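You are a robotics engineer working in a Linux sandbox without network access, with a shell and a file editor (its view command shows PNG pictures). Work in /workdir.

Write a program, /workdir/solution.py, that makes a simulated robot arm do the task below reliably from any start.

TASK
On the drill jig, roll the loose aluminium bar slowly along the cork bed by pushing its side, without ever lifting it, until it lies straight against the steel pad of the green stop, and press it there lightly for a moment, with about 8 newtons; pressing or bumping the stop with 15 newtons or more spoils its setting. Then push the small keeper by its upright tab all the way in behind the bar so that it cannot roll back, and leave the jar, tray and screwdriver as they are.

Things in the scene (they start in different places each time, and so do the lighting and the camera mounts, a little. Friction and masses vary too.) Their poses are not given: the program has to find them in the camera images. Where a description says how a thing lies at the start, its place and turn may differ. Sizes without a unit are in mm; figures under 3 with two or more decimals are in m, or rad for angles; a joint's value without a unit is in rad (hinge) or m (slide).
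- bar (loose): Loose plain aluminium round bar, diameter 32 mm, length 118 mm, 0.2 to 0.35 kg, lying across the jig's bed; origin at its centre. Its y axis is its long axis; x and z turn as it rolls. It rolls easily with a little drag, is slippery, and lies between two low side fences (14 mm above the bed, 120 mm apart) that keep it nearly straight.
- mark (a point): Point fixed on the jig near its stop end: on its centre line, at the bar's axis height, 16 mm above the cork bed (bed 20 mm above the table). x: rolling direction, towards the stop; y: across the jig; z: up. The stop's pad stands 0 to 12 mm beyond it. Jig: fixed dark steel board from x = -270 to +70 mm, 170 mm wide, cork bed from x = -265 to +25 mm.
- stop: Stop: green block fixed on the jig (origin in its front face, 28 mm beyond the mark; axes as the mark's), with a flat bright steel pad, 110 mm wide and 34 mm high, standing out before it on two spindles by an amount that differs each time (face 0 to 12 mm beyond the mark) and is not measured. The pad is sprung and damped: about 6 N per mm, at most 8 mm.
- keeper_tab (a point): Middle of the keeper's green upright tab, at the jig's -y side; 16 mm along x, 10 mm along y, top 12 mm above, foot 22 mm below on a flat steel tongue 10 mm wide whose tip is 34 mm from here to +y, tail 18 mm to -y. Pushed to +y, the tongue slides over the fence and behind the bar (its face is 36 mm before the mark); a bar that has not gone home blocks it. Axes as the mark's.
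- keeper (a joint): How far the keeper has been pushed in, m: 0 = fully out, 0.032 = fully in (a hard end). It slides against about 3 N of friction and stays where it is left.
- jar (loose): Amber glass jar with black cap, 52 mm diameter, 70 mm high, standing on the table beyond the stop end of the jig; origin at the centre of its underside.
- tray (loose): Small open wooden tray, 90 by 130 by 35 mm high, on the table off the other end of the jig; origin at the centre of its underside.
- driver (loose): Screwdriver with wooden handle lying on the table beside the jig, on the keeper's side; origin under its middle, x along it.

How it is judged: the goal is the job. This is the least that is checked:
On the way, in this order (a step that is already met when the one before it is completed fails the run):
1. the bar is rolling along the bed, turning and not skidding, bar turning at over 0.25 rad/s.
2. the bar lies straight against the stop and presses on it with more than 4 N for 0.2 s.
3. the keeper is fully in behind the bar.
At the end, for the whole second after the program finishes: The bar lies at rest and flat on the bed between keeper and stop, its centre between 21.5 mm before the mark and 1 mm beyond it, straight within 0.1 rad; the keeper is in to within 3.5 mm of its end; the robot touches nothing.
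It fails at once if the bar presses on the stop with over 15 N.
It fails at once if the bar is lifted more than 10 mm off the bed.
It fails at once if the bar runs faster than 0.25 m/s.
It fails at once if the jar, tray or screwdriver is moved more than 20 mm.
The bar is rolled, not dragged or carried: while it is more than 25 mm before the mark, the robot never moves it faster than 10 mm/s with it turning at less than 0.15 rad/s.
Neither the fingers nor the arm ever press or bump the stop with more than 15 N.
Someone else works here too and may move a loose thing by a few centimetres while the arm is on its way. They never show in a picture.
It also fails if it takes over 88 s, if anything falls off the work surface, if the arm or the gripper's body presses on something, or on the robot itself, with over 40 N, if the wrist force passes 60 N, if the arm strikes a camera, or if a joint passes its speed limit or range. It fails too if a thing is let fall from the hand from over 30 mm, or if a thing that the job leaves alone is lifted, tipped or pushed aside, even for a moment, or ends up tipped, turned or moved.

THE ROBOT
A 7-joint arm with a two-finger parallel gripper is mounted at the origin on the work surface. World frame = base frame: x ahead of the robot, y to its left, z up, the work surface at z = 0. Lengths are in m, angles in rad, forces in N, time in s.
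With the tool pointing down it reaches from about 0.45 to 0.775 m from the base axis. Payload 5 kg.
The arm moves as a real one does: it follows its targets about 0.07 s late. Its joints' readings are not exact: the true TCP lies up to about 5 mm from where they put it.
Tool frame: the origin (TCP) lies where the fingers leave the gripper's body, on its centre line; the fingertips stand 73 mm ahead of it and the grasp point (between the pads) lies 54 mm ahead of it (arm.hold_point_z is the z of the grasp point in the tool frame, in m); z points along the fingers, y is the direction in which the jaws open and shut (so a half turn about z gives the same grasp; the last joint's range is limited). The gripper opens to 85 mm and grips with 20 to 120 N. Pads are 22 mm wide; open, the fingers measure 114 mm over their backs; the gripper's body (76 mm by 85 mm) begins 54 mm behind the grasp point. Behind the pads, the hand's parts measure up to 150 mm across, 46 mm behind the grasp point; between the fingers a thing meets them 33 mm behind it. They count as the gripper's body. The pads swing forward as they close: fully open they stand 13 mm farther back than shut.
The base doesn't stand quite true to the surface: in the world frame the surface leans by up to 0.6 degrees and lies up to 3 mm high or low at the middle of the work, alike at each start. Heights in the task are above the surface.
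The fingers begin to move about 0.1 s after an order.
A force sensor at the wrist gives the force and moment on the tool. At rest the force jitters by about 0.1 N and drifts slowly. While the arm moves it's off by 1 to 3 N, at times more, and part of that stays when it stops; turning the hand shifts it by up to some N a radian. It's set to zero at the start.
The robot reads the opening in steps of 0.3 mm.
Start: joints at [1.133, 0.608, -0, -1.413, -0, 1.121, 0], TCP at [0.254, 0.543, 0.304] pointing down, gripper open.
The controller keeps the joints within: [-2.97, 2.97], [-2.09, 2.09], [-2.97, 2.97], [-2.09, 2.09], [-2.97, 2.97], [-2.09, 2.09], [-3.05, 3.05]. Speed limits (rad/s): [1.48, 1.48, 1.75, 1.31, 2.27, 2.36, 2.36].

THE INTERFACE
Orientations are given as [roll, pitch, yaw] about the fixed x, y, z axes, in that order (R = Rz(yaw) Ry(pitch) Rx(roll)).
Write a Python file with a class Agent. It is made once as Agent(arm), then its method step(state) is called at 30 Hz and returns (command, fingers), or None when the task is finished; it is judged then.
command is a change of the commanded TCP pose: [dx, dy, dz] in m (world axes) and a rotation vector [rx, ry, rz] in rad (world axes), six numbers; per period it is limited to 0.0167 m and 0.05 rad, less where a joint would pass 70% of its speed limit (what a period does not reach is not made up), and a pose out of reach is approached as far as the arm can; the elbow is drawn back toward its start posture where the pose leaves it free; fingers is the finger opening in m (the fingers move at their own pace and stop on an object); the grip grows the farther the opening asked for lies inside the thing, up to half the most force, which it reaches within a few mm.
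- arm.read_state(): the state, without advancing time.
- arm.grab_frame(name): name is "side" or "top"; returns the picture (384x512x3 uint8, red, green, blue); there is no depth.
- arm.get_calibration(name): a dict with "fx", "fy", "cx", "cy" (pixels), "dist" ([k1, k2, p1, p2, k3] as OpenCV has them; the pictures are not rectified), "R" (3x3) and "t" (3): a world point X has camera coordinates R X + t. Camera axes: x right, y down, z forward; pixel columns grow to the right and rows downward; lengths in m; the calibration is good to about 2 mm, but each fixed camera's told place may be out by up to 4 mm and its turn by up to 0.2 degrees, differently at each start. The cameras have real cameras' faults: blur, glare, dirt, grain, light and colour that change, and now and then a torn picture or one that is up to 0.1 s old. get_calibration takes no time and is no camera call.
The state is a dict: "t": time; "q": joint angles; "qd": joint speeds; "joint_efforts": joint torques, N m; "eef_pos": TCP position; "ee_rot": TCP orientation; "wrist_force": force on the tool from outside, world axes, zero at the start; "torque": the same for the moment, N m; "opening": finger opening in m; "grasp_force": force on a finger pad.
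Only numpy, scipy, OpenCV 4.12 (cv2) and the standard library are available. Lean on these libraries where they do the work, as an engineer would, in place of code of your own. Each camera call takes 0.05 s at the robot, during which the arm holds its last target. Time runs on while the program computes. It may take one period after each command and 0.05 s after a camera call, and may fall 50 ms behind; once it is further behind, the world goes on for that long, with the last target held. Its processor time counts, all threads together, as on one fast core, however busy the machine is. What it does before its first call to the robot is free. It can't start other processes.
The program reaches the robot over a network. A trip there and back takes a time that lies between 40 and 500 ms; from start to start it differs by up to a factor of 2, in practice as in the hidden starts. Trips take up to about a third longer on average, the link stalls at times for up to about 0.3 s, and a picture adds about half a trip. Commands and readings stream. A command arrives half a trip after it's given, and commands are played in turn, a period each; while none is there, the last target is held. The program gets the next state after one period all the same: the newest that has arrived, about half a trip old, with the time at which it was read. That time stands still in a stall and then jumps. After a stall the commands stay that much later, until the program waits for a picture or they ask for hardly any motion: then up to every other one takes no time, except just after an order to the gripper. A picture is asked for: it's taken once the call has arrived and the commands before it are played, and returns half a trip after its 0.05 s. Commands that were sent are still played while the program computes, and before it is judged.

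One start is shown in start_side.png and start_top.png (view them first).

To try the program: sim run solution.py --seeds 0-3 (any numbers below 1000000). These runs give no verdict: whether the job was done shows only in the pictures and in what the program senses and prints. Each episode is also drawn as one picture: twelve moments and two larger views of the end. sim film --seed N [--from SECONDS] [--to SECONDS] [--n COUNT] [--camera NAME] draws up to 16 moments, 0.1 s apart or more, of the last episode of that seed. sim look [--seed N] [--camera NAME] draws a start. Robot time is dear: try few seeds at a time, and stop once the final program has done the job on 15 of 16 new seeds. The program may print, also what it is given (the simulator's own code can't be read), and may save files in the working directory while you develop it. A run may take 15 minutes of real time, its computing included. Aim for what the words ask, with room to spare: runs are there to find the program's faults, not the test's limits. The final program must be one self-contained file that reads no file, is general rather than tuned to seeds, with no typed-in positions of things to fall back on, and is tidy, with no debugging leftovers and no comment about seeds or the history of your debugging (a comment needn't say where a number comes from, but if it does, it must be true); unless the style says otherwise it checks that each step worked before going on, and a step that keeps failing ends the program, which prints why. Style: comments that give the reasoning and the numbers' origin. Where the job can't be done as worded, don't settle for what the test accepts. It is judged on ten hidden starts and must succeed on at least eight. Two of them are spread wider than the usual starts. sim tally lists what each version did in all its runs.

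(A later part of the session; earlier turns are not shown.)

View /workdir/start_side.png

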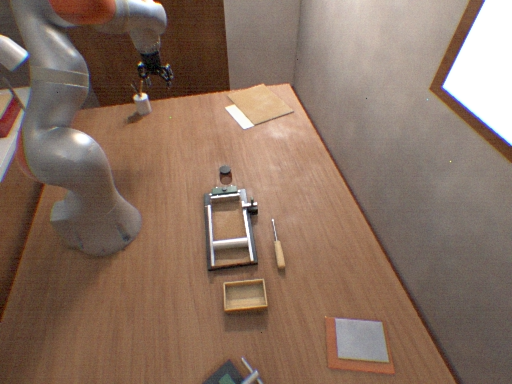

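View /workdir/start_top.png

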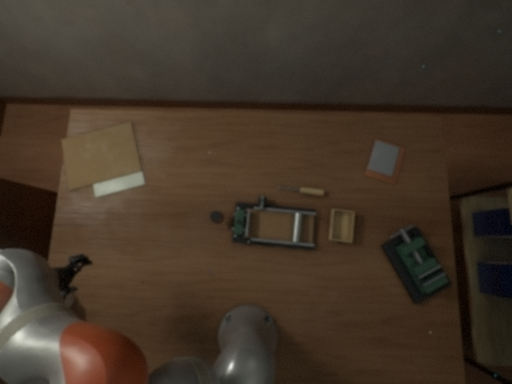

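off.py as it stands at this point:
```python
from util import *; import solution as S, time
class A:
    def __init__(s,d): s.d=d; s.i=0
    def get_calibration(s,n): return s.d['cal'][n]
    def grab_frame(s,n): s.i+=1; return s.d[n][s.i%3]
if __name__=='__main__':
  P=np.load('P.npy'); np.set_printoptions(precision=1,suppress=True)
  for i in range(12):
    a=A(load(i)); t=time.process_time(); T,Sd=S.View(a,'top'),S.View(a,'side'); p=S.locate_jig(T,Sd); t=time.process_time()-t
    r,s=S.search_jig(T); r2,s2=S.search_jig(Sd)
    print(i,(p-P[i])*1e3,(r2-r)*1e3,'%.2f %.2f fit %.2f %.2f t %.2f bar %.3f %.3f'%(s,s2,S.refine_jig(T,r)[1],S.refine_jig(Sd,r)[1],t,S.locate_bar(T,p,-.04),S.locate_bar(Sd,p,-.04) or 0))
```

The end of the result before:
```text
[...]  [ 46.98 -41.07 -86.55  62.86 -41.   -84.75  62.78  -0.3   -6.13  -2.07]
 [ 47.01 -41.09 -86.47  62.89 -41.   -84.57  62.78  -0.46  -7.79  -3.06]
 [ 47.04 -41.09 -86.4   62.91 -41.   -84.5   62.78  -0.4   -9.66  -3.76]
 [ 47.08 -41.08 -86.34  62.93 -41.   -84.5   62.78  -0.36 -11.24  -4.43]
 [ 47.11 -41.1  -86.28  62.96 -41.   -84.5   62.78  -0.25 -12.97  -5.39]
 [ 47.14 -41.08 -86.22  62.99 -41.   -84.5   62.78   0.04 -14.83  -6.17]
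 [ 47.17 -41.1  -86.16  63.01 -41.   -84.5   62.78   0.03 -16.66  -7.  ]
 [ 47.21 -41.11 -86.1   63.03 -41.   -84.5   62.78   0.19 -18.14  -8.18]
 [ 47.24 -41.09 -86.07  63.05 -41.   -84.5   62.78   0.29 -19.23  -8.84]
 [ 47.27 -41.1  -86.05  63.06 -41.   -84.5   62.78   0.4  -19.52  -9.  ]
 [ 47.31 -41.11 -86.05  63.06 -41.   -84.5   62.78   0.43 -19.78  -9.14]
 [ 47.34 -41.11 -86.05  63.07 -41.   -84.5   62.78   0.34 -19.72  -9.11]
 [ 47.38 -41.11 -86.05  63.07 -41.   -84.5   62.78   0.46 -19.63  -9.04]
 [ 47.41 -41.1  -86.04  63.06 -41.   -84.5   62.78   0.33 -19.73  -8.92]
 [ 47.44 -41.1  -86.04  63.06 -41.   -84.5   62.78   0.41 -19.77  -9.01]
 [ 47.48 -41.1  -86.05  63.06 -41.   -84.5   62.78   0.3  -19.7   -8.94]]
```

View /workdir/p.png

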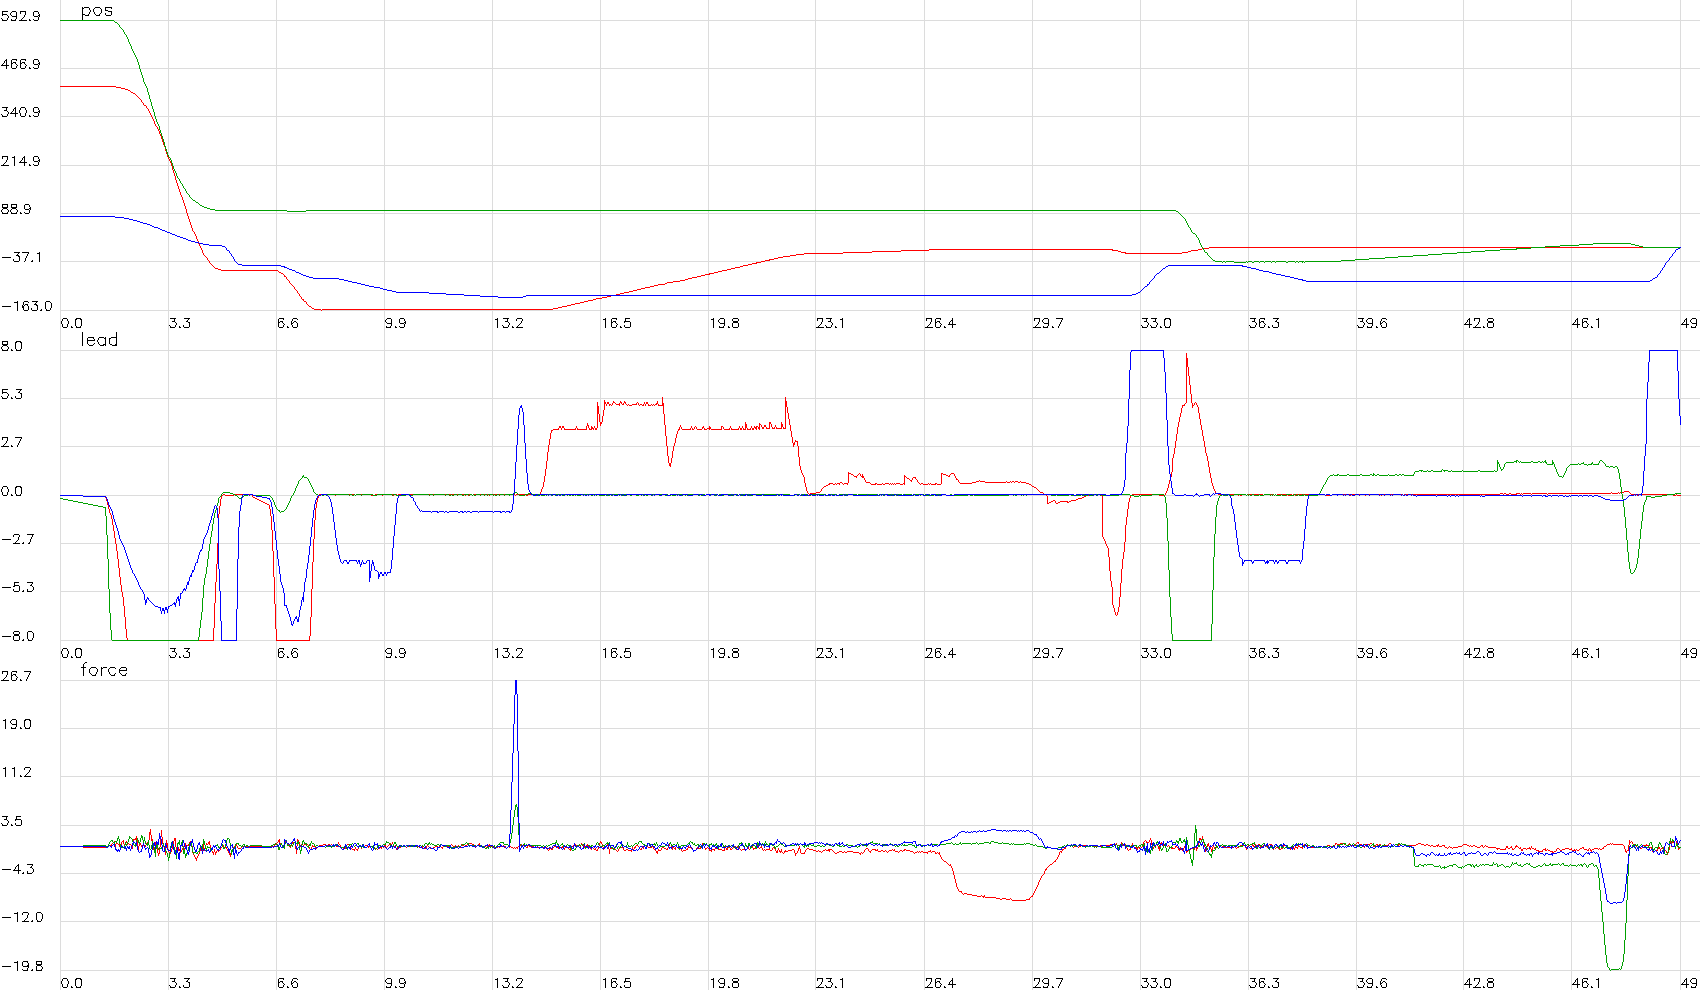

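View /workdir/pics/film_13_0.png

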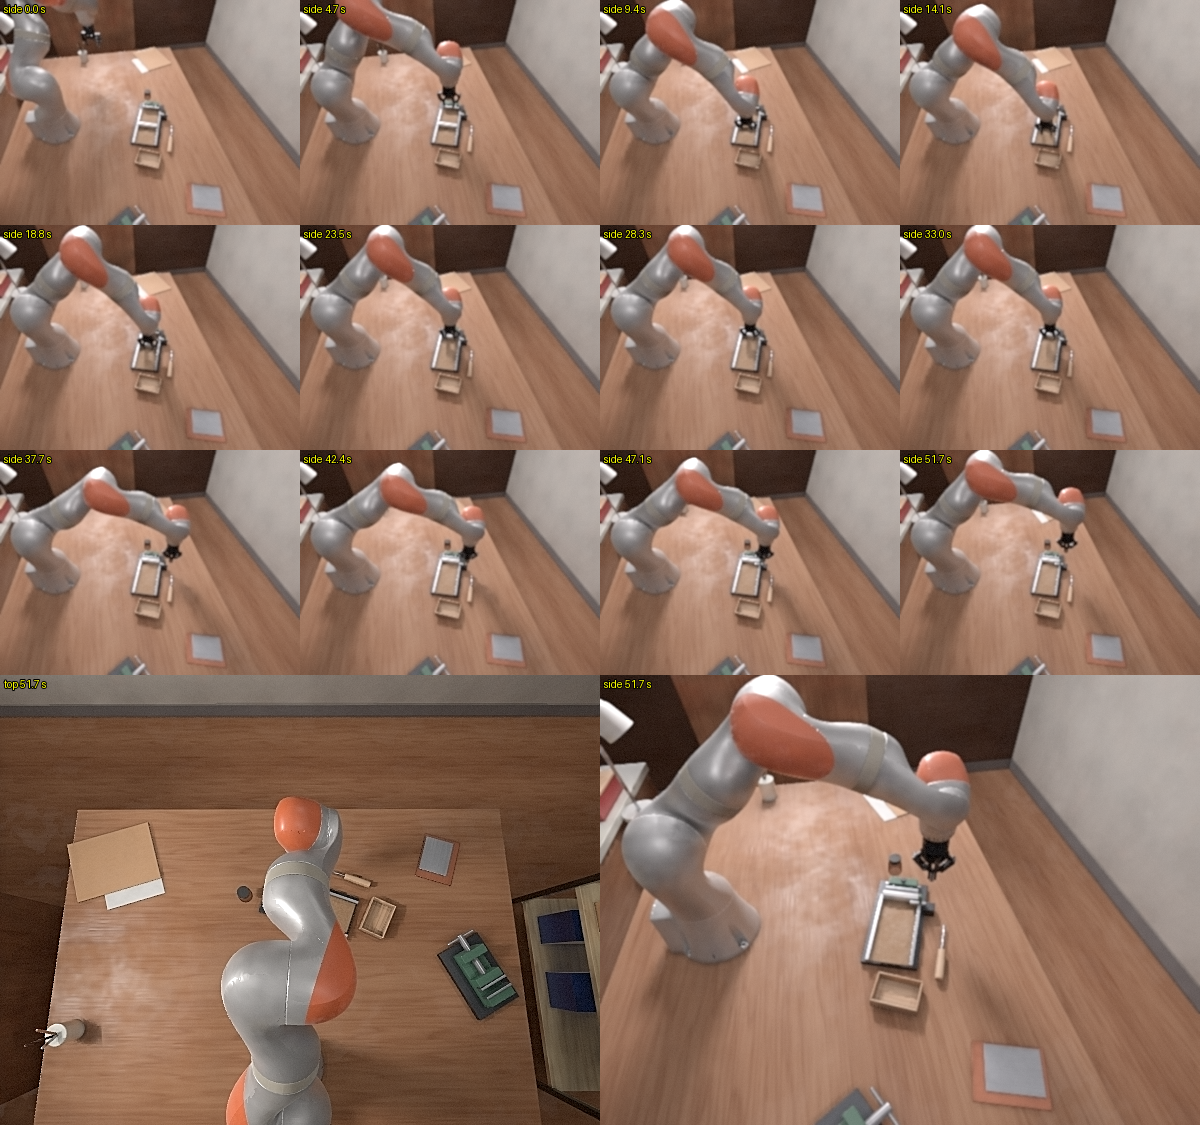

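```bash
cd /workdir; python3 -c "
import pickle,numpy as np
np.set_printoptions(precision=2,suppress=True,linewidth=150)
L=pickle.load(open('data/r_372386.pkl','rb'))['log'];L[:,1:7]*=1e3
for a in np.arange(14.3,27,1): print(L[(L[:,0]>a)&(L[:,0]<a+1)][:,[0,1,7,8,9,18,19,20]].mean(0))
for a,b in((27.5,31.6),): print(L[(L[:,0]>a)&(L[:,0]<b)][::2,[0,1,4,3,7,8,9,18,19,20]])
print(L[(L[:,0]>41)&(L[:,0]<41.5),:10]); print(L[::150,10:18])"
```

```text
[  14.79 -202.71   -0.13    0.25   -0.08    0.      0.01    0.  ]
[  15.79 -186.99   -0.02    0.05   -0.09    0.      0.01    0.  ]
[  16.8  -167.78   -0.27    0.14    0.1     0.      0.04    0.  ]
[  17.79 -148.33   -0.26    0.33   -0.17    0.01    0.06    0.01]
[  18.78 -129.9    -0.25    0.25    0.11    0.01    0.05    0.01]
[  19.79 -110.88   -0.34    0.21   -0.05    0.01    0.05    0.01]
[ 20.79 -90.9   -0.27   0.11   0.04   0.01   0.05   0.01]
[ 21.82 -70.38  -0.55   0.24   0.33   0.02   0.15   0.02]
[ 22.82 -58.06  -0.7    0.2    0.46   0.02   0.16   0.02]
[ 23.78 -55.84  -0.79   0.17   0.25   0.02   0.17   0.02]
[ 24.79 -52.97  -0.76   0.32   0.29   0.02   0.14   0.02]
[ 25.77 -49.93  -0.71   0.23   0.45   0.02   0.13   0.02]
[ 26.78 -46.94  -1.59   0.34   0.55   0.03   0.28   0.01]
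[[ 27.51 -45.3  -44.66  26.77  -7.26   0.38   2.44   0.06   1.54  -0.05]
 [ 27.57 -45.29 -44.66  26.77  -7.59   0.5    2.5    0.09   1.53  -0.04]
 [ 27.64 -45.29 -44.66  26.77  -7.56   0.57   2.33   0.07   1.52  -0.04]
 [ 27.7  -45.3  -44.66  26.77  -7.63   0.48   2.37   0.08   1.54  -0.04]
 [ 27.77 -45.3  -44.66  26.77  -7.68   0.53   2.31   0.08   1.55  -0.03]
 [ 27.84 -45.32 -44.65  26.76  -7.79   0.51   2.34   0.07   1.58  -0.04]
 [ 27.9  -45.32 -44.62  26.77  -7.89   0.5    2.42   0.07   1.59  -0.06]
 [ 27.98 -45.31 -44.58  26.77  -7.86   0.61   2.29   0.05   1.6   -0.04]
 [ 28.04 -45.3  -44.54  26.76  -7.93   0.42   2.49   0.08   1.61  -0.05]
 [ 28.11 -45.26 -44.5   26.76  -8.01   0.53   2.42   0.06   1.62  -0.04]
 [ 28.18 -45.21 -44.49  26.77  -8.11   0.56   2.54   0.08   1.65  -0.04]
 [ 28.24 -45.19 -44.49  26.77  -8.13   0.66   2.51   0.08   1.63  -0.03]
 [ 28.31 -45.19 -44.49  26.76  -8.2    0.63   2.56   0.09   1.66  -0.03]
 [ 28.38 -45.18 -44.49  26.76  -8.23   0.5    2.6    0.08   1.67  -0.03]
 [ 28.42 -45.18 -44.49  26.76  -8.17   0.76   2.69   0.09   1.67  -0.02]
 [ 28.42 -45.18 -44.49  26.76  -8.17   0.76   2.69   0.09   1.67  -0.02]
 [ 28.42 -45.18 -44.49  26.76  -8.17   0.76   2.69   0.09   1.67  -0.02]
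 [ 28.42 -45.18 -44.49  26.76  -8.17   0.76   2.69   0.09   1.67  -0.02]
 [ 28.7  -45.19 -44.49  26.76  -8.41   0.5    2.52   0.07   1.71  -0.04]
 [ 28.77 -45.19 -44.49  26.77  -8.29   0.61   2.49   0.07   1.7   -0.04]
 [ 28.84 -45.19 -44.49  26.77  -8.28   0.52   2.52   0.08   1.7   -0.04]
 [ 28.91 -45.21 -44.49  26.77  -8.44   0.54   2.62   0.06   1.72  -0.03]
 [ 28.97 -45.2  -44.49  26.77  -8.49   0.35   2.61   0.05   1.75  -0.04]
 [ 29.04 -45.2  -44.49  26.76  -8.51   0.44   2.5    0.05   1.73  -0.03]
 [ 29.11 -45.22 -44.49  26.76  -8.67   0.44   2.61   0.03   1.75  -0.04]
 [ 29.18 -45.21 -44.49  26.77  -8.64   0.34   2.58   0.04   1.75  -0.03]
 [ 29.24 -45.2  -44.49  26.77  -8.64   0.39   2.54   0.02   1.76  -0.04]
 [ 29.31 -45.21 -44.49  26.77  -8.56   0.42   2.59   0.04   1.75  -0.05]
 [ 29.38 -45.22 -44.5   26.77  -8.63   0.42   2.51   0.04   1.76  -0.04]
 [ 29.44 -45.22 -44.53  26.77  -8.63   0.44   2.41   0.04   1.75  -0.05]
 [ 29.51 -45.2  -44.57  26.77  -8.54   0.49   2.53   0.04   1.75  -0.04]
 [ 29.57 -45.21 -44.62  26.78  -8.47   0.44   2.46   0.03   1.71  -0.04]
 [ 29.64 -45.23 -44.69  26.77  -8.03   0.31   2.23   0.03   1.64  -0.04]
 [ 29.71 -45.25 -44.78  26.77  -7.63   0.23   2.13   0.03   1.55  -0.03]
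 [ 29.77 -45.28 -44.88  26.77  -6.98   0.31   1.91  -0.     1.45  -0.05]
 [ 29.84 -45.28 -44.99  26.77  -6.46   0.04   1.62  -0.03   1.29  -0.05]
 [ 29.91 -45.32 -45.11  26.77  -5.46  -0.01   1.13  -0.04   1.15  -0.05]
 [ 29.98 -45.37 -45.24  26.76  -4.66  -0.04   0.77  -0.06   1.    -0.05]
 [ 30.04 -45.42 -45.38  26.76  -4.22  -0.2    0.19  -0.09   0.86  -0.07]
 [ 30.11 -45.49 -45.53  26.76  -3.7   -0.26  -0.2   -0.1    0.75  -0.04]
 [ 30.15 -45.55 -45.68  26.75  -3.32  -0.16  -0.1   -0.09   0.67  -0.06]
 [ 30.15 -45.55 -45.84  26.75  -3.32  -0.16  -0.1   -0.09   0.67  -0.06]
 [ 30.15 -45.55 -45.99  26.75  -3.32  -0.16  -0.1   -0.09   0.67  -0.06]
 [ 30.38 -45.77 -46.15  26.74  -2.32  -0.27  -0.37  -0.07   0.52  -0.04]
 [ 30.44 -45.86 -46.31  26.75  -1.98  -0.4   -0.33  -0.05   0.41  -0.07]
 [ 30.51 -46.07 -46.46  26.76  -1.09  -0.1   -0.52  -0.03   0.25  -0.03]
 [ 30.57 -46.26 -46.6   26.75  -0.86  -0.09  -0.47   0.02   0.14  -0.02]
 [ 30.64 -46.39 -46.74  26.77  -0.32   0.14  -0.17  -0.01   0.08   0.  ]
 [ 30.71 -46.51 -46.88  26.76   0.01   0.18   0.08   0.     0.01  -0.  ]
 [ 30.76 -46.6  -47.    26.77   0.18   0.2    0.21   0.02  -0.01  -0.  ]
 [ 30.84 -46.77 -47.11  26.78   0.21   0.03   0.24  -0.     0.    -0.01]
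 [ 30.9  -46.88 -47.21  26.77   0.04   0.07   0.23   0.     0.01  -0.  ]
 [ 30.97 -47.01 -47.29  26.78   0.04   0.19   0.27  -0.     0.01   0.01]
 [ 31.04 -47.13 -47.36  26.77   0.03   0.04  -0.01  -0.     0.02  -0.01]
 [ 31.1  -47.22 -47.42  26.77   0.01   0.15   0.4    0.     0.01   0.01]
 [ 31.16 -47.29 -47.46  26.78   0.16   0.12   0.27   0.    -0.01  -0.01]
 [ 31.24 -47.37 -47.48  26.78   0.19  -0.     0.08   0.01  -0.    -0.  ]
 [ 31.31 -47.43 -47.49  26.77   0.21  -0.14   0.07   0.     0.    -0.  ]
 [ 31.38 -47.47 -47.49  26.77   0.05  -0.05  -0.01   0.01   0.     0.01]
 [ 31.44 -47.49 -47.49  26.78   0.06  -0.05   0.2    0.     0.01  -0.  ]
 [ 31.51 -47.5  -47.49  26.77   0.18   0.02   0.19  -0.01  -0.01   0.  ]
 [ 31.57 -47.5  -47.49  26.78   0.05  -0.05   0.23  -0.    -0.01   0.  ]]
[[  41.04  -41.01 -120.28   62.78  -41.   -119.2    62.78    0.2     0.42    0.2 ]
 [  41.08  -41.01 -120.07   62.78  -41.   -119.     62.78    0.11    0.31    0.13]
 [  41.11  -41.01 -119.87   62.78  -41.   -118.8    62.78    0.12    0.23    0.06]
 [  41.14  -41.02 -119.67   62.77  -41.   -118.6    62.78    0.25    0.25   -0.01]
 [  41.17  -41.01 -119.47   62.78  -41.   -118.4    62.78    0.23   -0.08    0.09]
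 [  41.21  -41.02 -119.27   62.77  -41.   -118.2    62.78    0.16    0.1    -0.05]
 [  41.24  -41.01 -119.08   62.78  -41.   -118.     62.78    0.18   -0.15   -0.03]
 [  41.27  -41.   -118.86   62.78  -41.   -117.8    62.78    0.24   -0.15   -0.1 ]
 [  41.31  -41.01 -118.69   62.79  -41.   -117.6    62.78    0.26   -0.34   -0.1 ]
 [  41.34  -41.01 -118.56   62.81  -41.   -117.4    62.78    0.24   -2.95   -0.59]
 [  41.38  -41.01 -118.47   62.83  -41.   -117.2    62.78    0.13   -3.12   -1.28]
 [  41.41  -41.01 -118.31   62.84  -41.   -117.     62.78    0.37   -3.2    -1.4 ]
 [  41.44  -41.03 -118.11   62.82  -41.   -116.8    62.78    0.39   -3.15   -1.48]
 [  41.48  -41.01 -117.91   62.82  -41.   -116.6    62.78    0.52   -3.11   -1.48]]
[[ 1.13  0.61  0.   -1.41 -0.    1.12  0.    0.09]
 [-0.14  0.71 -0.03 -1.62  0.02  0.8  -1.4   0.05]
 [-0.31  0.82 -0.   -1.66  0.    0.66 -1.55  0.05]
 [-0.25  0.83 -0.   -1.65  0.    0.66 -1.48  0.05]
 [-0.08  0.86 -0.   -1.59  0.01  0.69 -1.31  0.05]
 [-0.04  0.87 -0.   -1.57  0.    0.7  -1.27  0.05]
 [-0.04  0.87 -0.   -1.57  0.    0.7  -1.27  0.05]
 [-0.09  1.02  0.   -1.05 -0.    1.07 -1.32  0.  ]
 [-0.08  1.01 -0.   -1.14 -0.    0.99 -1.31 -0.  ]
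 [-0.07  0.96 -0.   -1.26 -0.    0.93 -1.3  -0.  ]]
```

```bash
cd /workdir; cat > off2.py <<'E'
from off import *
ims=[]
def prof(v,p):
    xs=np.arange(-.265,-.0,.001); ys=np.arange(-.045,.046,.003)
    return np.median(v.warmth_at(S.to_world(p,S.grid(xs,ys,.036))),0)
for i in range(12):
    a=A(load(i)); T,Sd=S.View(a,'top'),S.View(a,'side'); r,_=S.search_jig(T); pt,ps=S.refine_jig(T,r)[0],S.refine_jig(Sd,r)[0]
    print(i,round(1e3*(S.locate_bar(Sd,ps,-.04)-S.locate_bar(T,pt,-.04))),S.locate_bar(T,pt,-.04))
    im=np.full((250,540,3),255,np.uint8)
    for y in range(0,9): cv2.line(im,(0,220-y*25),(530,220-y*25),(220,)*3)
    for v,p,c in((T,pt,(255,0,0)),(Sd,ps,(0,0,255))):
        q=prof(v,p); cv2.polylines(im,[np.int32(np.c_[np.arange(len(q))*2,220-q*250])],False,c)
    ims.append(im)
cv2.imwrite('p.png',np.vstack([np.hstack(ims[k:k+3]) for k in(0,3,6,9)]))
E
python3 off2.py
```

View /workdir/p.png

```text
0 12 -0.1379999999999999
1 5 -0.18099999999999994
2 6 -0.15399999999999991
3 7 -0.20099999999999996
4 9 -0.15399999999999991
5 9 -0.20499999999999996
6 9 -0.11999999999999988
7 9 -0.18099999999999994
8 6 -0.1289999999999999
9 5 -0.1439999999999999
10 9 -0.16299999999999992
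11 10 -0.19599999999999995
```

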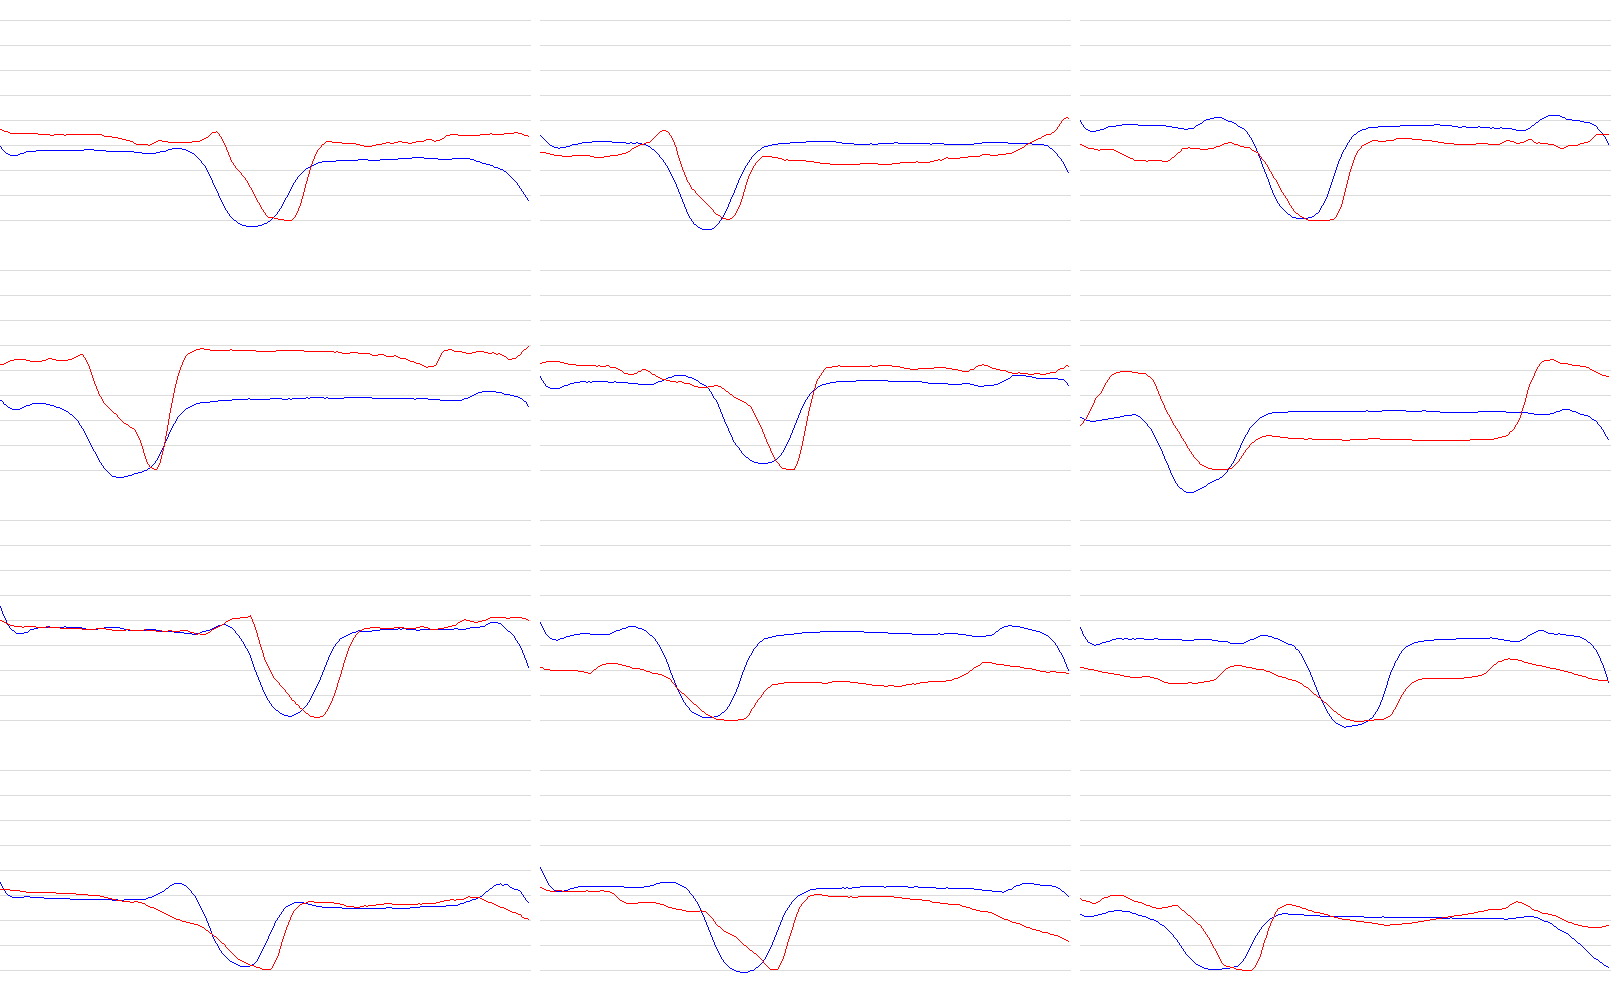

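```bash
cd /workdir; cat > solution.py <<'E'
"""Roll the bar along the jig, press it on the stop, and push the keeper in behind it.

The cameras give about 4 mm a pixel and may each be out by several mm, as may the arm. So
the pictures only say where to start each move; the bed's height, the stop and the keeper's
end are all found by touch. The jaws stay across the jig throughout: the edges of both
fingers roll the bar, and the back of the shut fingers pushes the keeper.

Lengths are in m and forces in N. A jig pose is the mark's world (x, y, yaw). Jig
coordinates have the mark's x and y, with z measured up from the table.
"""
from collections import deque

import cv2
import numpy as np
from scipy.ndimage import uniform_filter1d
from scipy.spatial.transform import Rotation

cv2.setNumThreads(1)    # all threads' time is charged, so more of them gain nothing

DT = 1 / 30
X, Y, Z = np.eye(3)

# From the task description.
BED_Z = 0.020
BED_START = -0.265
BAR_RADIUS = 0.016
PAD_RANGE = 0.012
PAD_STIFFNESS = 6000.0
PRESS_FORCE = 8.0
KEEPER_X = -0.041           # the 10 mm wide tongue has its face 36 mm before the mark
KEEPER_TRAVEL = 0.032
TIP_LENGTH = 0.073
FINGER_HALF_WIDTH = 0.011
FINGER_THICKNESS = 0.0145   # (114 mm over the backs - 85 mm opening) / 2

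# The jig as boxes (x0, x1, y0, y1, z0, z1 in mm), in the order in which they are painted.
# Sizes that the description leaves out were measured in pictures from both cameras.
JIG_BOXES = {
    "board": (-270, 70, -85, 85, 0, 16),
    "bed": (-265, 25, -60, 60, 16, 20),
    "stop": (28, 63, -52, 52, 16, 52),
    "pad": (6, 14, -55, 55, 21, 55),
    "left fence": (-270, -7, 60, 72, 16, 34),
    "right fence": (-270, -7, -72, -60, 16, 34),
    "keeper guide": (-57, -25, -115, -72, 0, 34),
    "tongue": (-46, -36, -115, -63, 42, 48),
    "tab": (-49, -33, -102, -92, 48, 82),
}
JIG_CORNERS = 1e-3 * np.array([
    [(b[i], b[j], b[k]) for k in (4, 5) for i, j in ((0, 2), (1, 2), (1, 3), (0, 3))]
    for b in JIG_BOXES.values()])
TAB_OUTER_Y = 1e-3 * JIG_BOXES["tab"][2]

# Choices. Heights are those of the fingertips.
PLACE_ERROR = 0.015     # allowance for the cameras (up to 10 mm) and the arm (5 mm) together
ROLL_OPENING = 0.045    # two contacts keep the bar square and stay 23 mm from the fences
ROLL_HEIGHT = 0.007     # over the bed: midway between scraping it and missing the bar's axis
TAB_HEIGHT = 0.042      # over the bed: 14 mm clear of the tongue, with 20 mm on the tab
HOVER_Z = 0.105         # over the table: 23 mm above the tab, the highest thing on the way
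ROLL_SPEED = 0.020      # turns the bar at 1.25 rad/s
FEEL_SPEED = 0.002      # about 0.4 mm of overrun in the 0.2 s it takes to answer a touch

# The elbow's limit keeps the wrist 0.41 m or more from the base axis, and at 0.82 m the
# arm is straight. To keep clear of both, the hand leans on its 0.3 m from wrist to tips.
WRIST_REACH = (0.425, 0.770)
WRIST_TO_TIP = 0.300


class Failure(Exception):
    """A step did not work and is not to be tried again."""


# ---------------------------------------------------------------------------- geometry

def grid(xs, ys, z):
    x, y = np.meshgrid(xs, ys)
    return np.stack([x, y, np.full_like(x, z)], axis=-1)


def jig_axes(pose):
    return Rotation.from_euler("z", pose[2]).as_matrix()


def to_world(pose, points):
    return np.asarray(points) @ jig_axes(pose).T + (pose[0], pose[1], 0.0)


def to_jig(pose, points):
    return (np.asarray(points) - (pose[0], pose[1], 0.0)) @ jig_axes(pose)


def hand_turn(pose, start, end):
    """Orientation for a stroke: jaws across the jig, and as upright as the reach allows."""
    path = to_world(pose, np.linspace(start, end, 12))
    radii = np.hypot(path[:, 0], path[:, 1])
    shifts = np.clip(radii, *WRIST_REACH) - radii
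    worst = np.argmax(np.abs(shifts))
    tangent = np.cross(Z, path[worst]) / radii[worst]
    lean = np.arcsin(np.clip(shifts[worst] / WRIST_TO_TIP, -0.35, 0.35))
    # A half turn serves as well; a yaw in 0..pi is near the start and in the last joint's range.
    upright = Rotation.from_euler("xyz", (np.pi, 0, pose[2] % np.pi))
    return Rotation.from_rotvec(lean * tangent) * upright


def tip_pose(state):
    turn = Rotation.from_euler("xyz", state["ee_rot"])
    return state["eef_pos"] + turn.apply(TIP_LENGTH * Z), turn


# ---------------------------------------------------------------------------- vision

class View:
    """One camera's picture, as log colour ratios, which shadow and exposure hardly change."""

    def __init__(self, arm, name):
        self.cal = arm.get_calibration(name)
        # The median of three frames drops a torn one and some of the grain.
        picture = np.median([arm.grab_frame(name) for _ in range(3)], axis=0)
        red, green, blue = np.log(picture.astype(np.float32) + 8).transpose(2, 0, 1)
        # Brightness gets half weight, as glare can turn the dark board white.
        self.features = np.dstack([(red + green + blue) / 6, red - blue, red - green])
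        # Wood and cork are warm (typically 0.3); metal is near 0, whether dark or bright.
        self.warmth = red - (green + blue) / 2

    def project(self, points):
        c = self.cal
        matrix = np.array([[c["fx"], 0, c["cx"]], [0, c["fy"], c["cy"]], [0, 0, 1]])
        pixels, _ = cv2.projectPoints(
            points.reshape(-1, 3), cv2.Rodrigues(np.array(c["R"], float))[0],
            np.array(c["t"], float), matrix, np.array(c["dist"], float))
        return pixels.reshape(*points.shape[:-1], 2)

    def warmth_at(self, points):
        return cv2.remap(self.warmth, self.project(points).astype(np.float32), None,
                         cv2.INTER_LINEAR, borderMode=cv2.BORDER_REPLICATE)


def search_jig(view):
    """Rough jig pose, or None: match a cold frame round a warm bed, all over the arm's reach."""
    cell, half, middle = 0.005, 44, -0.100      # the template is centred on the board
    table = grid(np.arange(0.05, 1.05, cell), np.arange(-0.65, 0.65, cell), BED_Z)
    warmth = view.warmth_at(table)
    span = cell * np.arange(-half, half + 1)
    best_score, best_pose = 0.5, None           # from above, the jig scores 0.75 to 0.9
    for yaw in np.radians(np.arange(0, 360, 3)):
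        local = to_jig((0, 0, yaw), grid(span, span, 0)) + middle * X
        x, y, _ = 1e3 * local.transpose(2, 0, 1)
        template = np.zeros(x.shape, np.float32)
        for name, (x0, x1, y0, y1, _, _) in JIG_BOXES.items():
            template[(x > x0) & (x < x1) & (y > y0) & (y < y1)] = 0 if name == "bed" else -1
        match = cv2.matchTemplate(warmth, cv2.GaussianBlur(template, (0, 0), 1),
                                  cv2.TM_CCOEFF_NORMED)
        _, score, _, (col, row) = cv2.minMaxLoc(match)
        if score > best_score:
            mark = to_world((*table[row + half, col + half, :2], yaw), -middle * X)
            best_score, best_pose = score, np.array([mark[0], mark[1], yaw])
    return best_pose


def refine_jig(view, pose):
    """Fit the box model to a picture. Returns the pose and the share of variance explained.

    Each face's colour is solved for along with the pose, so no lighting is assumed.
    """
    def hull(points):
        pixels = view.project(to_world(pose, points)).reshape(-1, 2)
        return cv2.convexHull(np.int32(pixels.round()))

    # Use the jig and a rim of table, but not the bed's middle, where the bar may be.
    mask = np.zeros(view.warmth.shape, np.uint8)
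    mask = cv2.dilate(cv2.fillConvexPoly(mask, hull(JIG_CORNERS), 1), np.ones((7, 7), np.uint8))
    cv2.fillConvexPoly(mask, hull(grid((-0.24, 0.0), (-0.05, 0.05), 0.03)), 0)
    left, top, width, height = cv2.boundingRect(mask)
    used = mask[top:top + height, left:left + width] > 0
    seen = view.features[mask > 0]
    seen = seen - seen.mean(axis=0)
    fine = 4    # painted four times finer than the pixels, then blurred like the camera

    def misfit(trial):
        pixels = view.project(to_world(trial, JIG_CORNERS)) - (left, top)
        boxes = np.int32(np.round(((pixels + 0.5) * fine - 0.5) * 16))
        labels = np.zeros((height * fine, width * fine), np.uint8)
        for i, box in enumerate(boxes):     # one label for a box's sides, one for its top
            cv2.fillConvexPoly(labels, cv2.convexHull(box), 2 * i + 1, shift=4)
            cv2.fillConvexPoly(labels, box[4:], 2 * i + 2, shift=4)
        shares = [cv2.resize(np.float32(labels == n), (width, height), interpolation=cv2.INTER_AREA)
                  for n in range(2 * len(boxes) + 1)]
        cover = np.array([cv2.GaussianBlur(s, (0, 0), 0.8)[used] for s in shares], float)
        # The small ridge term keeps hidden faces from making this singular.
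        colours = np.linalg.solve(cover @ cover.T + 0.05 * np.eye(len(cover)), cover @ seen)
        return (cover.T @ colours - seen).ravel()

    # Gauss-Newton, with differences wide enough to step over the painting's raster.
    steps = np.array([0.0015, 0.0015, 0.01])
    for _ in range(10):
        slopes = np.column_stack([(misfit(pose + s) - misfit(pose - s)) / 2
                                  for s in np.diag(steps)])
        change = np.linalg.lstsq(slopes, misfit(pose), rcond=None)[0]
        pose = pose - steps * np.clip(change, -3, 3)
    return pose, 1 - np.mean(misfit(pose) ** 2) / np.mean(seen ** 2)


def locate_jig(top, side):
    """The jig's pose as the top and as the side camera see it, or None."""
    rough = search_jig(top)
    if rough is None:
        rough = search_jig(side)
    if rough is None:
        return None
    (a, fit_a), (b, fit_b) = refine_jig(top, rough), refine_jig(side, rough)
    # The calibrations and the table's height can account for this much disagreement.
    if np.linalg.norm(a[:2] - b[:2]) < 0.025 and abs(a[2] - b[2]) < 0.04:
        return a, b
    # Otherwise one picture is spoilt. A sound fit explains some 70 to 85 percent.
    if max(fit_a, fit_b) > 0.7:
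        return (a, a) if fit_a > fit_b else (b, b)
    return None


def bed_profile(view, pose, xs):
    """Warmth along the bed at the height of the bar's axis, as the median across it."""
    points = grid(xs, np.linspace(-0.045, 0.045, 31), BED_Z + BAR_RADIUS)
    return np.median(view.warmth_at(to_world(pose, points)), axis=0)


def locate_bar(view, pose, up_to):
    """x of the greyest 30 mm of the bed before up_to, or None if no warmer cork follows it."""
    xs = np.arange(BED_START + BAR_RADIUS, up_to + 0.030, 0.001)
    profile = bed_profile(view, pose, xs)
    band = uniform_filter1d(profile, 30, mode="nearest")
    i = int(np.argmin(band[:-30]))
    return xs[i] if profile[i + 30] - band[i] > 0.04 else None


# ---------------------------------------------------------------------------- the robot

class Agent:
    """The job is written as generators that yield one command for each control period."""

    def __init__(self, arm):
        self.arm = arm
        self.state = None
        self.fresh = False              # False while a stalled link repeats an old state
        self.forces = deque(maxlen=6)
        self.tip = self.turn = None     # commanded fingertip position and hand orientation
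        self.fingers = ROLL_OPENING
        self.jig = None                 # the jig's pose, from both cameras
        self.side_jig = None            # the same as the side camera sees it
        self.bed_z = None               # the fingertips' z on touching the bed
        self.tab_y = None               # their y on first touching the keeper's tab
        self.script = self.job()

    def step(self, state):
        if self.state is None:
            self.tip, self.turn = tip_pose(state)
        self.fresh = self.state is None or state["t"] > self.state["t"]
        if self.fresh:
            self.forces.append(np.array(state["wrist_force"]))
        self.state = state
        return next(self.script, None)

    # ---- sensing and motion, all in jig coordinates

    def where(self):
        return to_jig(self.jig, tip_pose(self.state)[0])

    def aim(self):
        return to_jig(self.jig, self.tip)

    def force(self, count):
        return np.mean(list(self.forces)[-count:], axis=0) @ jig_axes(self.jig)

    def send(self, tip, turn):
        shift = tip - self.tip - turn.apply(TIP_LENGTH * Z) + self.turn.apply(TIP_LENGTH * Z)
        twist = (turn * self.turn.inv()).as_rotvec()
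        self.tip, self.turn = tip, turn
        return np.concatenate([shift, twist]), self.fingers

    def rest(self, readings=10):
        """Wait for that many new readings in a row with the arm still; return the force."""
        place, still = self.where(), 0
        for _ in range(readings + 90):
            yield self.send(self.tip, self.turn)
            still += self.fresh
            if np.linalg.norm(self.where() - place) > 0.0003:
                place, still = self.where(), 0
            if still >= readings:
                break
        return self.force(6)

    def move(self, goal, speed, turn=None):
        """Ease to a point at a mean speed, on an arc round the base so as to stay in reach."""
        def polar(p):
            return np.array([np.hypot(p[0], p[1]), np.arctan2(p[1], p[0]), p[2]])

        goal = to_world(self.jig, goal)
        start, end, first_turn = polar(self.tip), polar(goal), self.turn
        twist = np.zeros(3) if turn is None else (turn * first_turn.inv()).as_rotvec()
        seconds = max(np.linalg.norm(goal - self.tip) / speed, np.linalg.norm(twist) / 0.4, 0.3)
        for u in np.linspace(0, 1, round(seconds / DT) + 1)[1:]:
            share = (1 - np.cos(np.pi * u)) / 2
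            radius, angle, z = start + share * (end - start)
            yield self.send(np.array([radius * np.cos(angle), radius * np.sin(angle), z]),
                            Rotation.from_rotvec(share * twist) * first_turn)

    def go(self, goal, speed, turn=None):
        """Move through free space and check the arrival; return the sensor's zero there."""
        turn = self.turn if turn is None else turn
        for _ in range(3):
            yield from self.move(goal, speed, turn)
            zero = yield from self.rest()
            tip, reached = tip_pose(self.state)
            if np.linalg.norm(tip - self.tip) < 0.001 and (reached * turn.inv()).magnitude() < 0.01:
                return zero
            self.tip, self.turn = tip, reached      # the controller dropped some of the motion
        raise Failure("the arm cannot reach its place at the jig")

    def push(self, direction, end, speed, limit, zero):
        """Advance until the coordinate along direction is end, or limit newtons resist (True).

        The target never leads the last reading by much more than the link's usual delay,
        so a stall stops the arm instead of letting it push on blind.
        """
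        start = self.aim()
        distance = end - start @ direction
        lead = 0.0004 + 0.25 * speed
        deadline = self.state["t"] + 2.5 * abs(distance) / speed + 3.0
        sent = rate = 0.0
        while self.state["t"] < deadline:
            if (zero - self.force(3)) @ direction > limit:
                return True
            done = (self.where() - start) @ direction
            if done > distance - 0.0005 and sent >= distance:
                return False
            rate = np.clip((done + lead - sent) / DT, 0, min(speed, rate + speed / 8))
            sent = min(distance, sent + rate * DT)
            yield self.send(to_world(self.jig, start + sent * direction), self.turn)
        raise Failure("the arm does not follow its commands")

    def rise(self):
        x, y, z = self.aim()
        yield from self.move((x, y, max(z, HOVER_Z)), 0.08)

    # ---- the job

    def job(self):
        try:
            bar_x = self.survey()
            for _ in range(2):      # there is time for one second try
                yield from self.get_behind_bar(bar_x)
                yield from self.roll()
                yield from self.press()
                yield from self.go_to_keeper()
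                bar_x = self.strayed_bar()
                if bar_x is None:
                    if (yield from self.push_keeper()):
                        return
                    bar_x = KEEPER_X    # only a bar that lies about here blocks the tongue
            raise Failure("the keeper could not be put in behind the bar")
        except Failure as why:
            print(f"Gave up: {why}.")
            if self.jig is not None:
                yield from self.rise()

    def survey(self):
        """Find the jig while the arm hides nothing; return the bar's x."""
        for _ in range(4):
            top, side = View(self.arm, "top"), View(self.arm, "side")
            poses = locate_jig(top, side)
            if poses is None:
                continue
            top_jig, self.side_jig = poses
            self.jig = np.mean(poses, axis=0)   # the cameras' errors are independent
            bar_x = locate_bar(top, top_jig, KEEPER_X)
            if bar_x is None:
                bar_x = self.bar_from_side(side, KEEPER_X)
            if bar_x is not None:
                return bar_x
        raise Failure("the jig and the bar are not to be found in the pictures")

    def bar_from_side(self, view, up_to):
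        # From the side the bar's lower part takes on the cork's colour, and the grey band
        # lies 8 mm (+-2) beyond where the top camera puts it.
        x = locate_bar(view, self.side_jig, min(up_to, KEEPER_X))
        return None if x is None else x - 0.008

    def get_behind_bar(self, bar_x):
        """Bring the fingertips down to rolling height behind the bar."""
        turn = hand_turn(self.jig, BED_START * X, KEEPER_X * X)
        # A leaning hand has one tip lower: narrow the jaws to keep that within about 4 mm.
        self.fingers = min(ROLL_OPENING, 0.003 / max(abs(turn.apply(Y)[2]), 0.01))
        for _ in range(3):
            # The bar may be moved while the arm is on its way, so look again at the last
            # moment. The arm hides it from the top camera, but with the hand a little
            # ahead of it the side camera sees in underneath.
            yield from self.go((bar_x + 0.045, 0, HOVER_Z), 0.18, turn)
            seen = self.bar_from_side(View(self.arm, "side"), bar_x + 0.070)
            bar_x = bar_x if seen is None else seen

            # Land 45 mm clear of the bar if the bed is long enough, and never closer than
            # the errors allow.
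            touching = bar_x - BAR_RADIUS - FINGER_HALF_WIDTH
            x = min(max(touching - 0.045, BED_START + PLACE_ERROR), touching - PLACE_ERROR)
            on_bed = x > BED_START + 0.003
            if not (yield from self.find_bed(x if on_bed else bar_x + 0.080)):
                continue
            if on_bed or (yield from self.fetch_from_end(x)):
                return
        raise Failure("the fingers cannot get down to the bed behind the bar")

    def lower(self, x, y, z):
        """Go down at (x, y) to z through what should be free space; go back up if it is not."""
        zero = yield from self.go((x, y, HOVER_Z), 0.10)
        # Slow enough to stop on something unexpected; 3 N is clear of the noise at this speed.
        blocked = yield from self.push(-Z, -z, 0.025, 3.0, zero)
        if blocked:
            yield from self.rise()
        return not blocked

    def find_bed(self, x):
        """Reach rolling height at x. The heights may be out by 10 mm, so touch the bed once."""
        if self.bed_z is not None:
            return (yield from self.lower(x, 0, self.bed_z + ROLL_HEIGHT))
        if not (yield from self.lower(x, 0, BED_Z + 0.011)):
            return False
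        zero = yield from self.rest()
        if not (yield from self.push(-Z, -(BED_Z - 0.013), FEEL_SPEED, 1.5, zero)):
            yield from self.rise()
            return False
        self.bed_z = self.where()[2]
        yield from self.move((x, 0, self.bed_z + ROLL_HEIGHT), 0.025)
        return True

    def fetch_from_end(self, x):
        """Roll a bar that lies at the bed's very end in far enough to get down behind it."""
        # Off the bed the tips must stay over the tray's rim, 15 mm above the bed. From
        # there they still meet the bar only a little above its axis.
        if not (yield from self.lower(x, 0, self.bed_z + 0.019)):
            return False
        zero = yield from self.rest()
        if (yield from self.push(X, BED_START + 0.030, ROLL_SPEED, 5.0, zero)):
            yield from self.move(self.where() - 0.005 * X, 0.02)
            raise Failure("the bar is stuck at the end of the bed")
        yield from self.move((BED_START + 0.022, 0, self.bed_z + ROLL_HEIGHT), 0.02)
        return True

    def roll(self):
        """Roll the bar up to where the pad could first meet it, and let go of it."""
        end = -2 * BAR_RADIUS - FINGER_HALF_WIDTH - PLACE_ERROR
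        for _ in range(3):
            zero = yield from self.rest()
            # Rolling takes under 1 N, so 4 N is a jam or, right at the end, the pad.
            stuck = yield from self.push(X, end, ROLL_SPEED, 4.0, zero)
            reached = self.where()[0]
            yield from self.move((reached - (0.004 if stuck else 0.001), 0, self.aim()[2]), 0.02)
            if reached > end - 0.006:
                return
        raise Failure("the bar jams on its way along the bed")

    def press(self):
        """Feel for the pad, press the bar on it with 8 N for a moment, and ease off."""
        zero = yield from self.rest()
        # This far the fingers can only meet the pad through the bar, so contact proves both.
        farthest = PAD_RANGE - 2 * BAR_RADIUS - FINGER_HALF_WIDTH + PLACE_ERROR
        # The pad is soft: at 3 mm/s the target's greatest lead, 1.15 mm, adds under 7 N.
        if not (yield from self.push(X, farthest, 0.003, 3.0, zero)):
            raise Failure("the bar did not meet the stop")

        # The pinched bar still wants to turn. Friction at the fingers and the pad holds it
        # back, and the bed answers with as much again, which the stop does not get. The
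        # fingers' part shows as an upward force at the wrist, and is kept small by rising
        # with the bar's surface. The rest is about half the bar's weight plus its drag, 1.5 N.
        for _ in range(8):
            felt = (yield from self.rest()) - zero
            thrust, rub = -felt[0], felt[2]
            on_stop = thrust - max(rub + 1.5, 0.0)
            # Whatever the friction does, 12 N at the wrist cannot be 15 N on the stop.
            wanting = min(PRESS_FORCE - on_stop, 12.0 - thrust)
            if abs(wanting) < 0.6:
                break
            # The arm and fingers give too, so steps sized for the pad alone do not overshoot.
            ahead = np.clip(wanting / PAD_STIFFNESS, -0.001, 0.0006)
            # Some rub is left, to hold the bar down on the bed.
            up = np.clip(0.5 * ahead + (rub - 0.7) / PAD_STIFFNESS, -0.0002, 0.0006)
            yield from self.move(self.aim() + ahead * X + up * Z, 0.003)
        yield from self.rest(15)

        # Ease off slowly, or the sprung pad would send the bar rolling back.
        yield from self.move(self.aim() - 0.003 * X, 0.002)
        yield from self.move(self.aim() - 0.008 * X, 0.02)
        if abs(on_stop - PRESS_FORCE) > 3.0:
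            raise Failure(f"the press on the stop settled at {on_stop:.1f} N")
        print(f"Pressed the bar on the stop with about {on_stop:.1f} N.")
        yield from self.rise()

    def go_to_keeper(self):
        """Hover with shut fingers outside the tab, clear of it by more than the errors."""
        self.fingers = 0.0
        start = np.array([KEEPER_X, TAB_OUTER_Y - FINGER_THICKNESS - PLACE_ERROR - 0.004, HOVER_Z])
        yield from self.go(start, 0.10, hand_turn(self.jig, start, start + 0.06 * Y))

    def strayed_bar(self):
        """The bar's x if it is seen to have left the stop, else None."""
        view = View(self.arm, "side")
        # Seen from the side, the grey top of a bar that is home lies about over the mark.
        if bed_profile(view, self.side_jig, np.arange(-0.012, 0.008, 0.001)).min() < 0.1:
            return None
        x = self.bar_from_side(view, KEEPER_X)
        if x is None or bed_profile(view, self.side_jig, x + np.arange(0, 0.03, 0.001)).min() > 0.1:
            return None
        return x

    def push_keeper(self):
        """Push the tab to its hard end; True if it went the keeper's whole travel."""
        x, y, _ = self.aim()
        for farther_out in (0.0, 0.010):
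            if (yield from self.lower(x, y - farther_out, self.bed_z + TAB_HEIGHT)):
                break
        else:
            raise Failure("the fingers cannot get down beside the keeper's tab")

        # The keeper slides at about 3 N: 1.3 N shows the first touch and 7 N a stop.
        zero = yield from self.rest()
        farthest = TAB_OUTER_Y - FINGER_THICKNESS + KEEPER_TRAVEL + PLACE_ERROR
        if not (yield from self.push(Y, farthest, 0.006, 1.3, zero)):
            raise Failure("the fingers did not meet the keeper's tab")
        if self.tab_y is None:
            self.tab_y = self.where()[1]
        home = self.tab_y + KEEPER_TRAVEL
        stopped = yield from self.push(Y, home - 0.002, 0.006, 7.0, zero)
        if not stopped:
            stopped = yield from self.push(Y, farthest, FEEL_SPEED, 7.0, zero)
        travel = self.where()[1] - self.tab_y

        yield from self.move(self.aim() - 0.010 * Y, 0.025)
        yield from self.rise()
        yield from self.rest()
        print(f"Pushed the keeper in by {1e3 * travel:.1f} mm.")
        # A stall of the link can hide the first 2 mm of the travel.
        return stopped and travel > KEEPER_TRAVEL - 0.003
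E
cat >> shim.py <<'E'
    def survey(s):
        r=_A.survey(s); print('jig',s.jig.round(3),'half diff',((s.side_jig-s.jig)*1e3).round(1),'bar %.3f'%r); return r
    def bar_from_side(s,v,u):
        r=_A.bar_from_side(s,v,u); print('t %.1f side bar'%s.state['t'],r and round(r,3)); return r
    def strayed_bar(s):
        r=_A.strayed_bar(s); print('strayed',r,'bed_z %.4f'%s.bed_z); return r
E
cat solution.py shim.py > dev.py; sim run dev.py --seeds 11;  sim run dev.py --seeds 5; sim run dev.py --seeds 1
```

```text
seed 11: stopped at 88.00 s: out of time (88.0 s, 0.4 s of it while the program computed)
  peaks (forces smoothed over 0.04 s; joint_speed as a share of its limit): {'wrist_N': 18.0, 'joint_speed': 0.43}
  printed:
    jig [0.486 0.109 1.247] half diff [ 3.2  0.8 -3.6] bar -0.197
    t 5.4 side bar -0.195
    Pressed the bar on the stop with about 7.8 N.
    strayed None bed_z 0.0201
    Pushed the keeper in by 26.3 mm.
    t 57.6 side bar None
    Pressed the bar on the stop with about 7.9 N.
    strayed None bed_z 0.0201
seed 11 drawn, picture: /workdir/pics/film_14_11.png
1 run
seed 5: ran (77.58 s, 0.33 s of it while the program computed)
  peaks (forces smoothed over 0.04 s; joint_speed as a share of its limit): {'wrist_N': 13.43, 'joint_speed': 0.55}
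  printed:
    jig [0.603 0.229 1.417] half diff [1.4 1.8 0.3] bar -0.205
    t 5.0 side bar -0.204
    Pressed the bar on the stop with about 8.0 N.
    strayed None bed_z 0.0204
    Pushed the keeper in by 28.8 mm.
    t 55.4 side bar None
    Gave up: the press on the stop settled at 0.2 N.
    log 295492
seed 5 drawn, picture: /workdir/pics/film_15_5.png
1 run
seed 1: ran (80.98 s, 0.39 s of it while the program computed)
  peaks (forces smoothed over 0.04 s; joint_speed as a share of its limit): {'wrist_N': 18.77, 'joint_speed': 0.61}
  printed:
    jig [0.435 0.076 1.886] half diff [ 1.7 -6.   0.8] bar -0.182
    t 5.3 side bar -0.184
    Pressed the bar on the stop with about 9.3 N.
    strayed None bed_z 0.0199
    Pushed the keeper in by 27.7 mm.
    t 59.6 side bar None
    Gave up: the press on the stop settled at 12.0 N.
    log 35621
seed 1 drawn, picture: /workdir/pics/film_16_1.png
1 run
```

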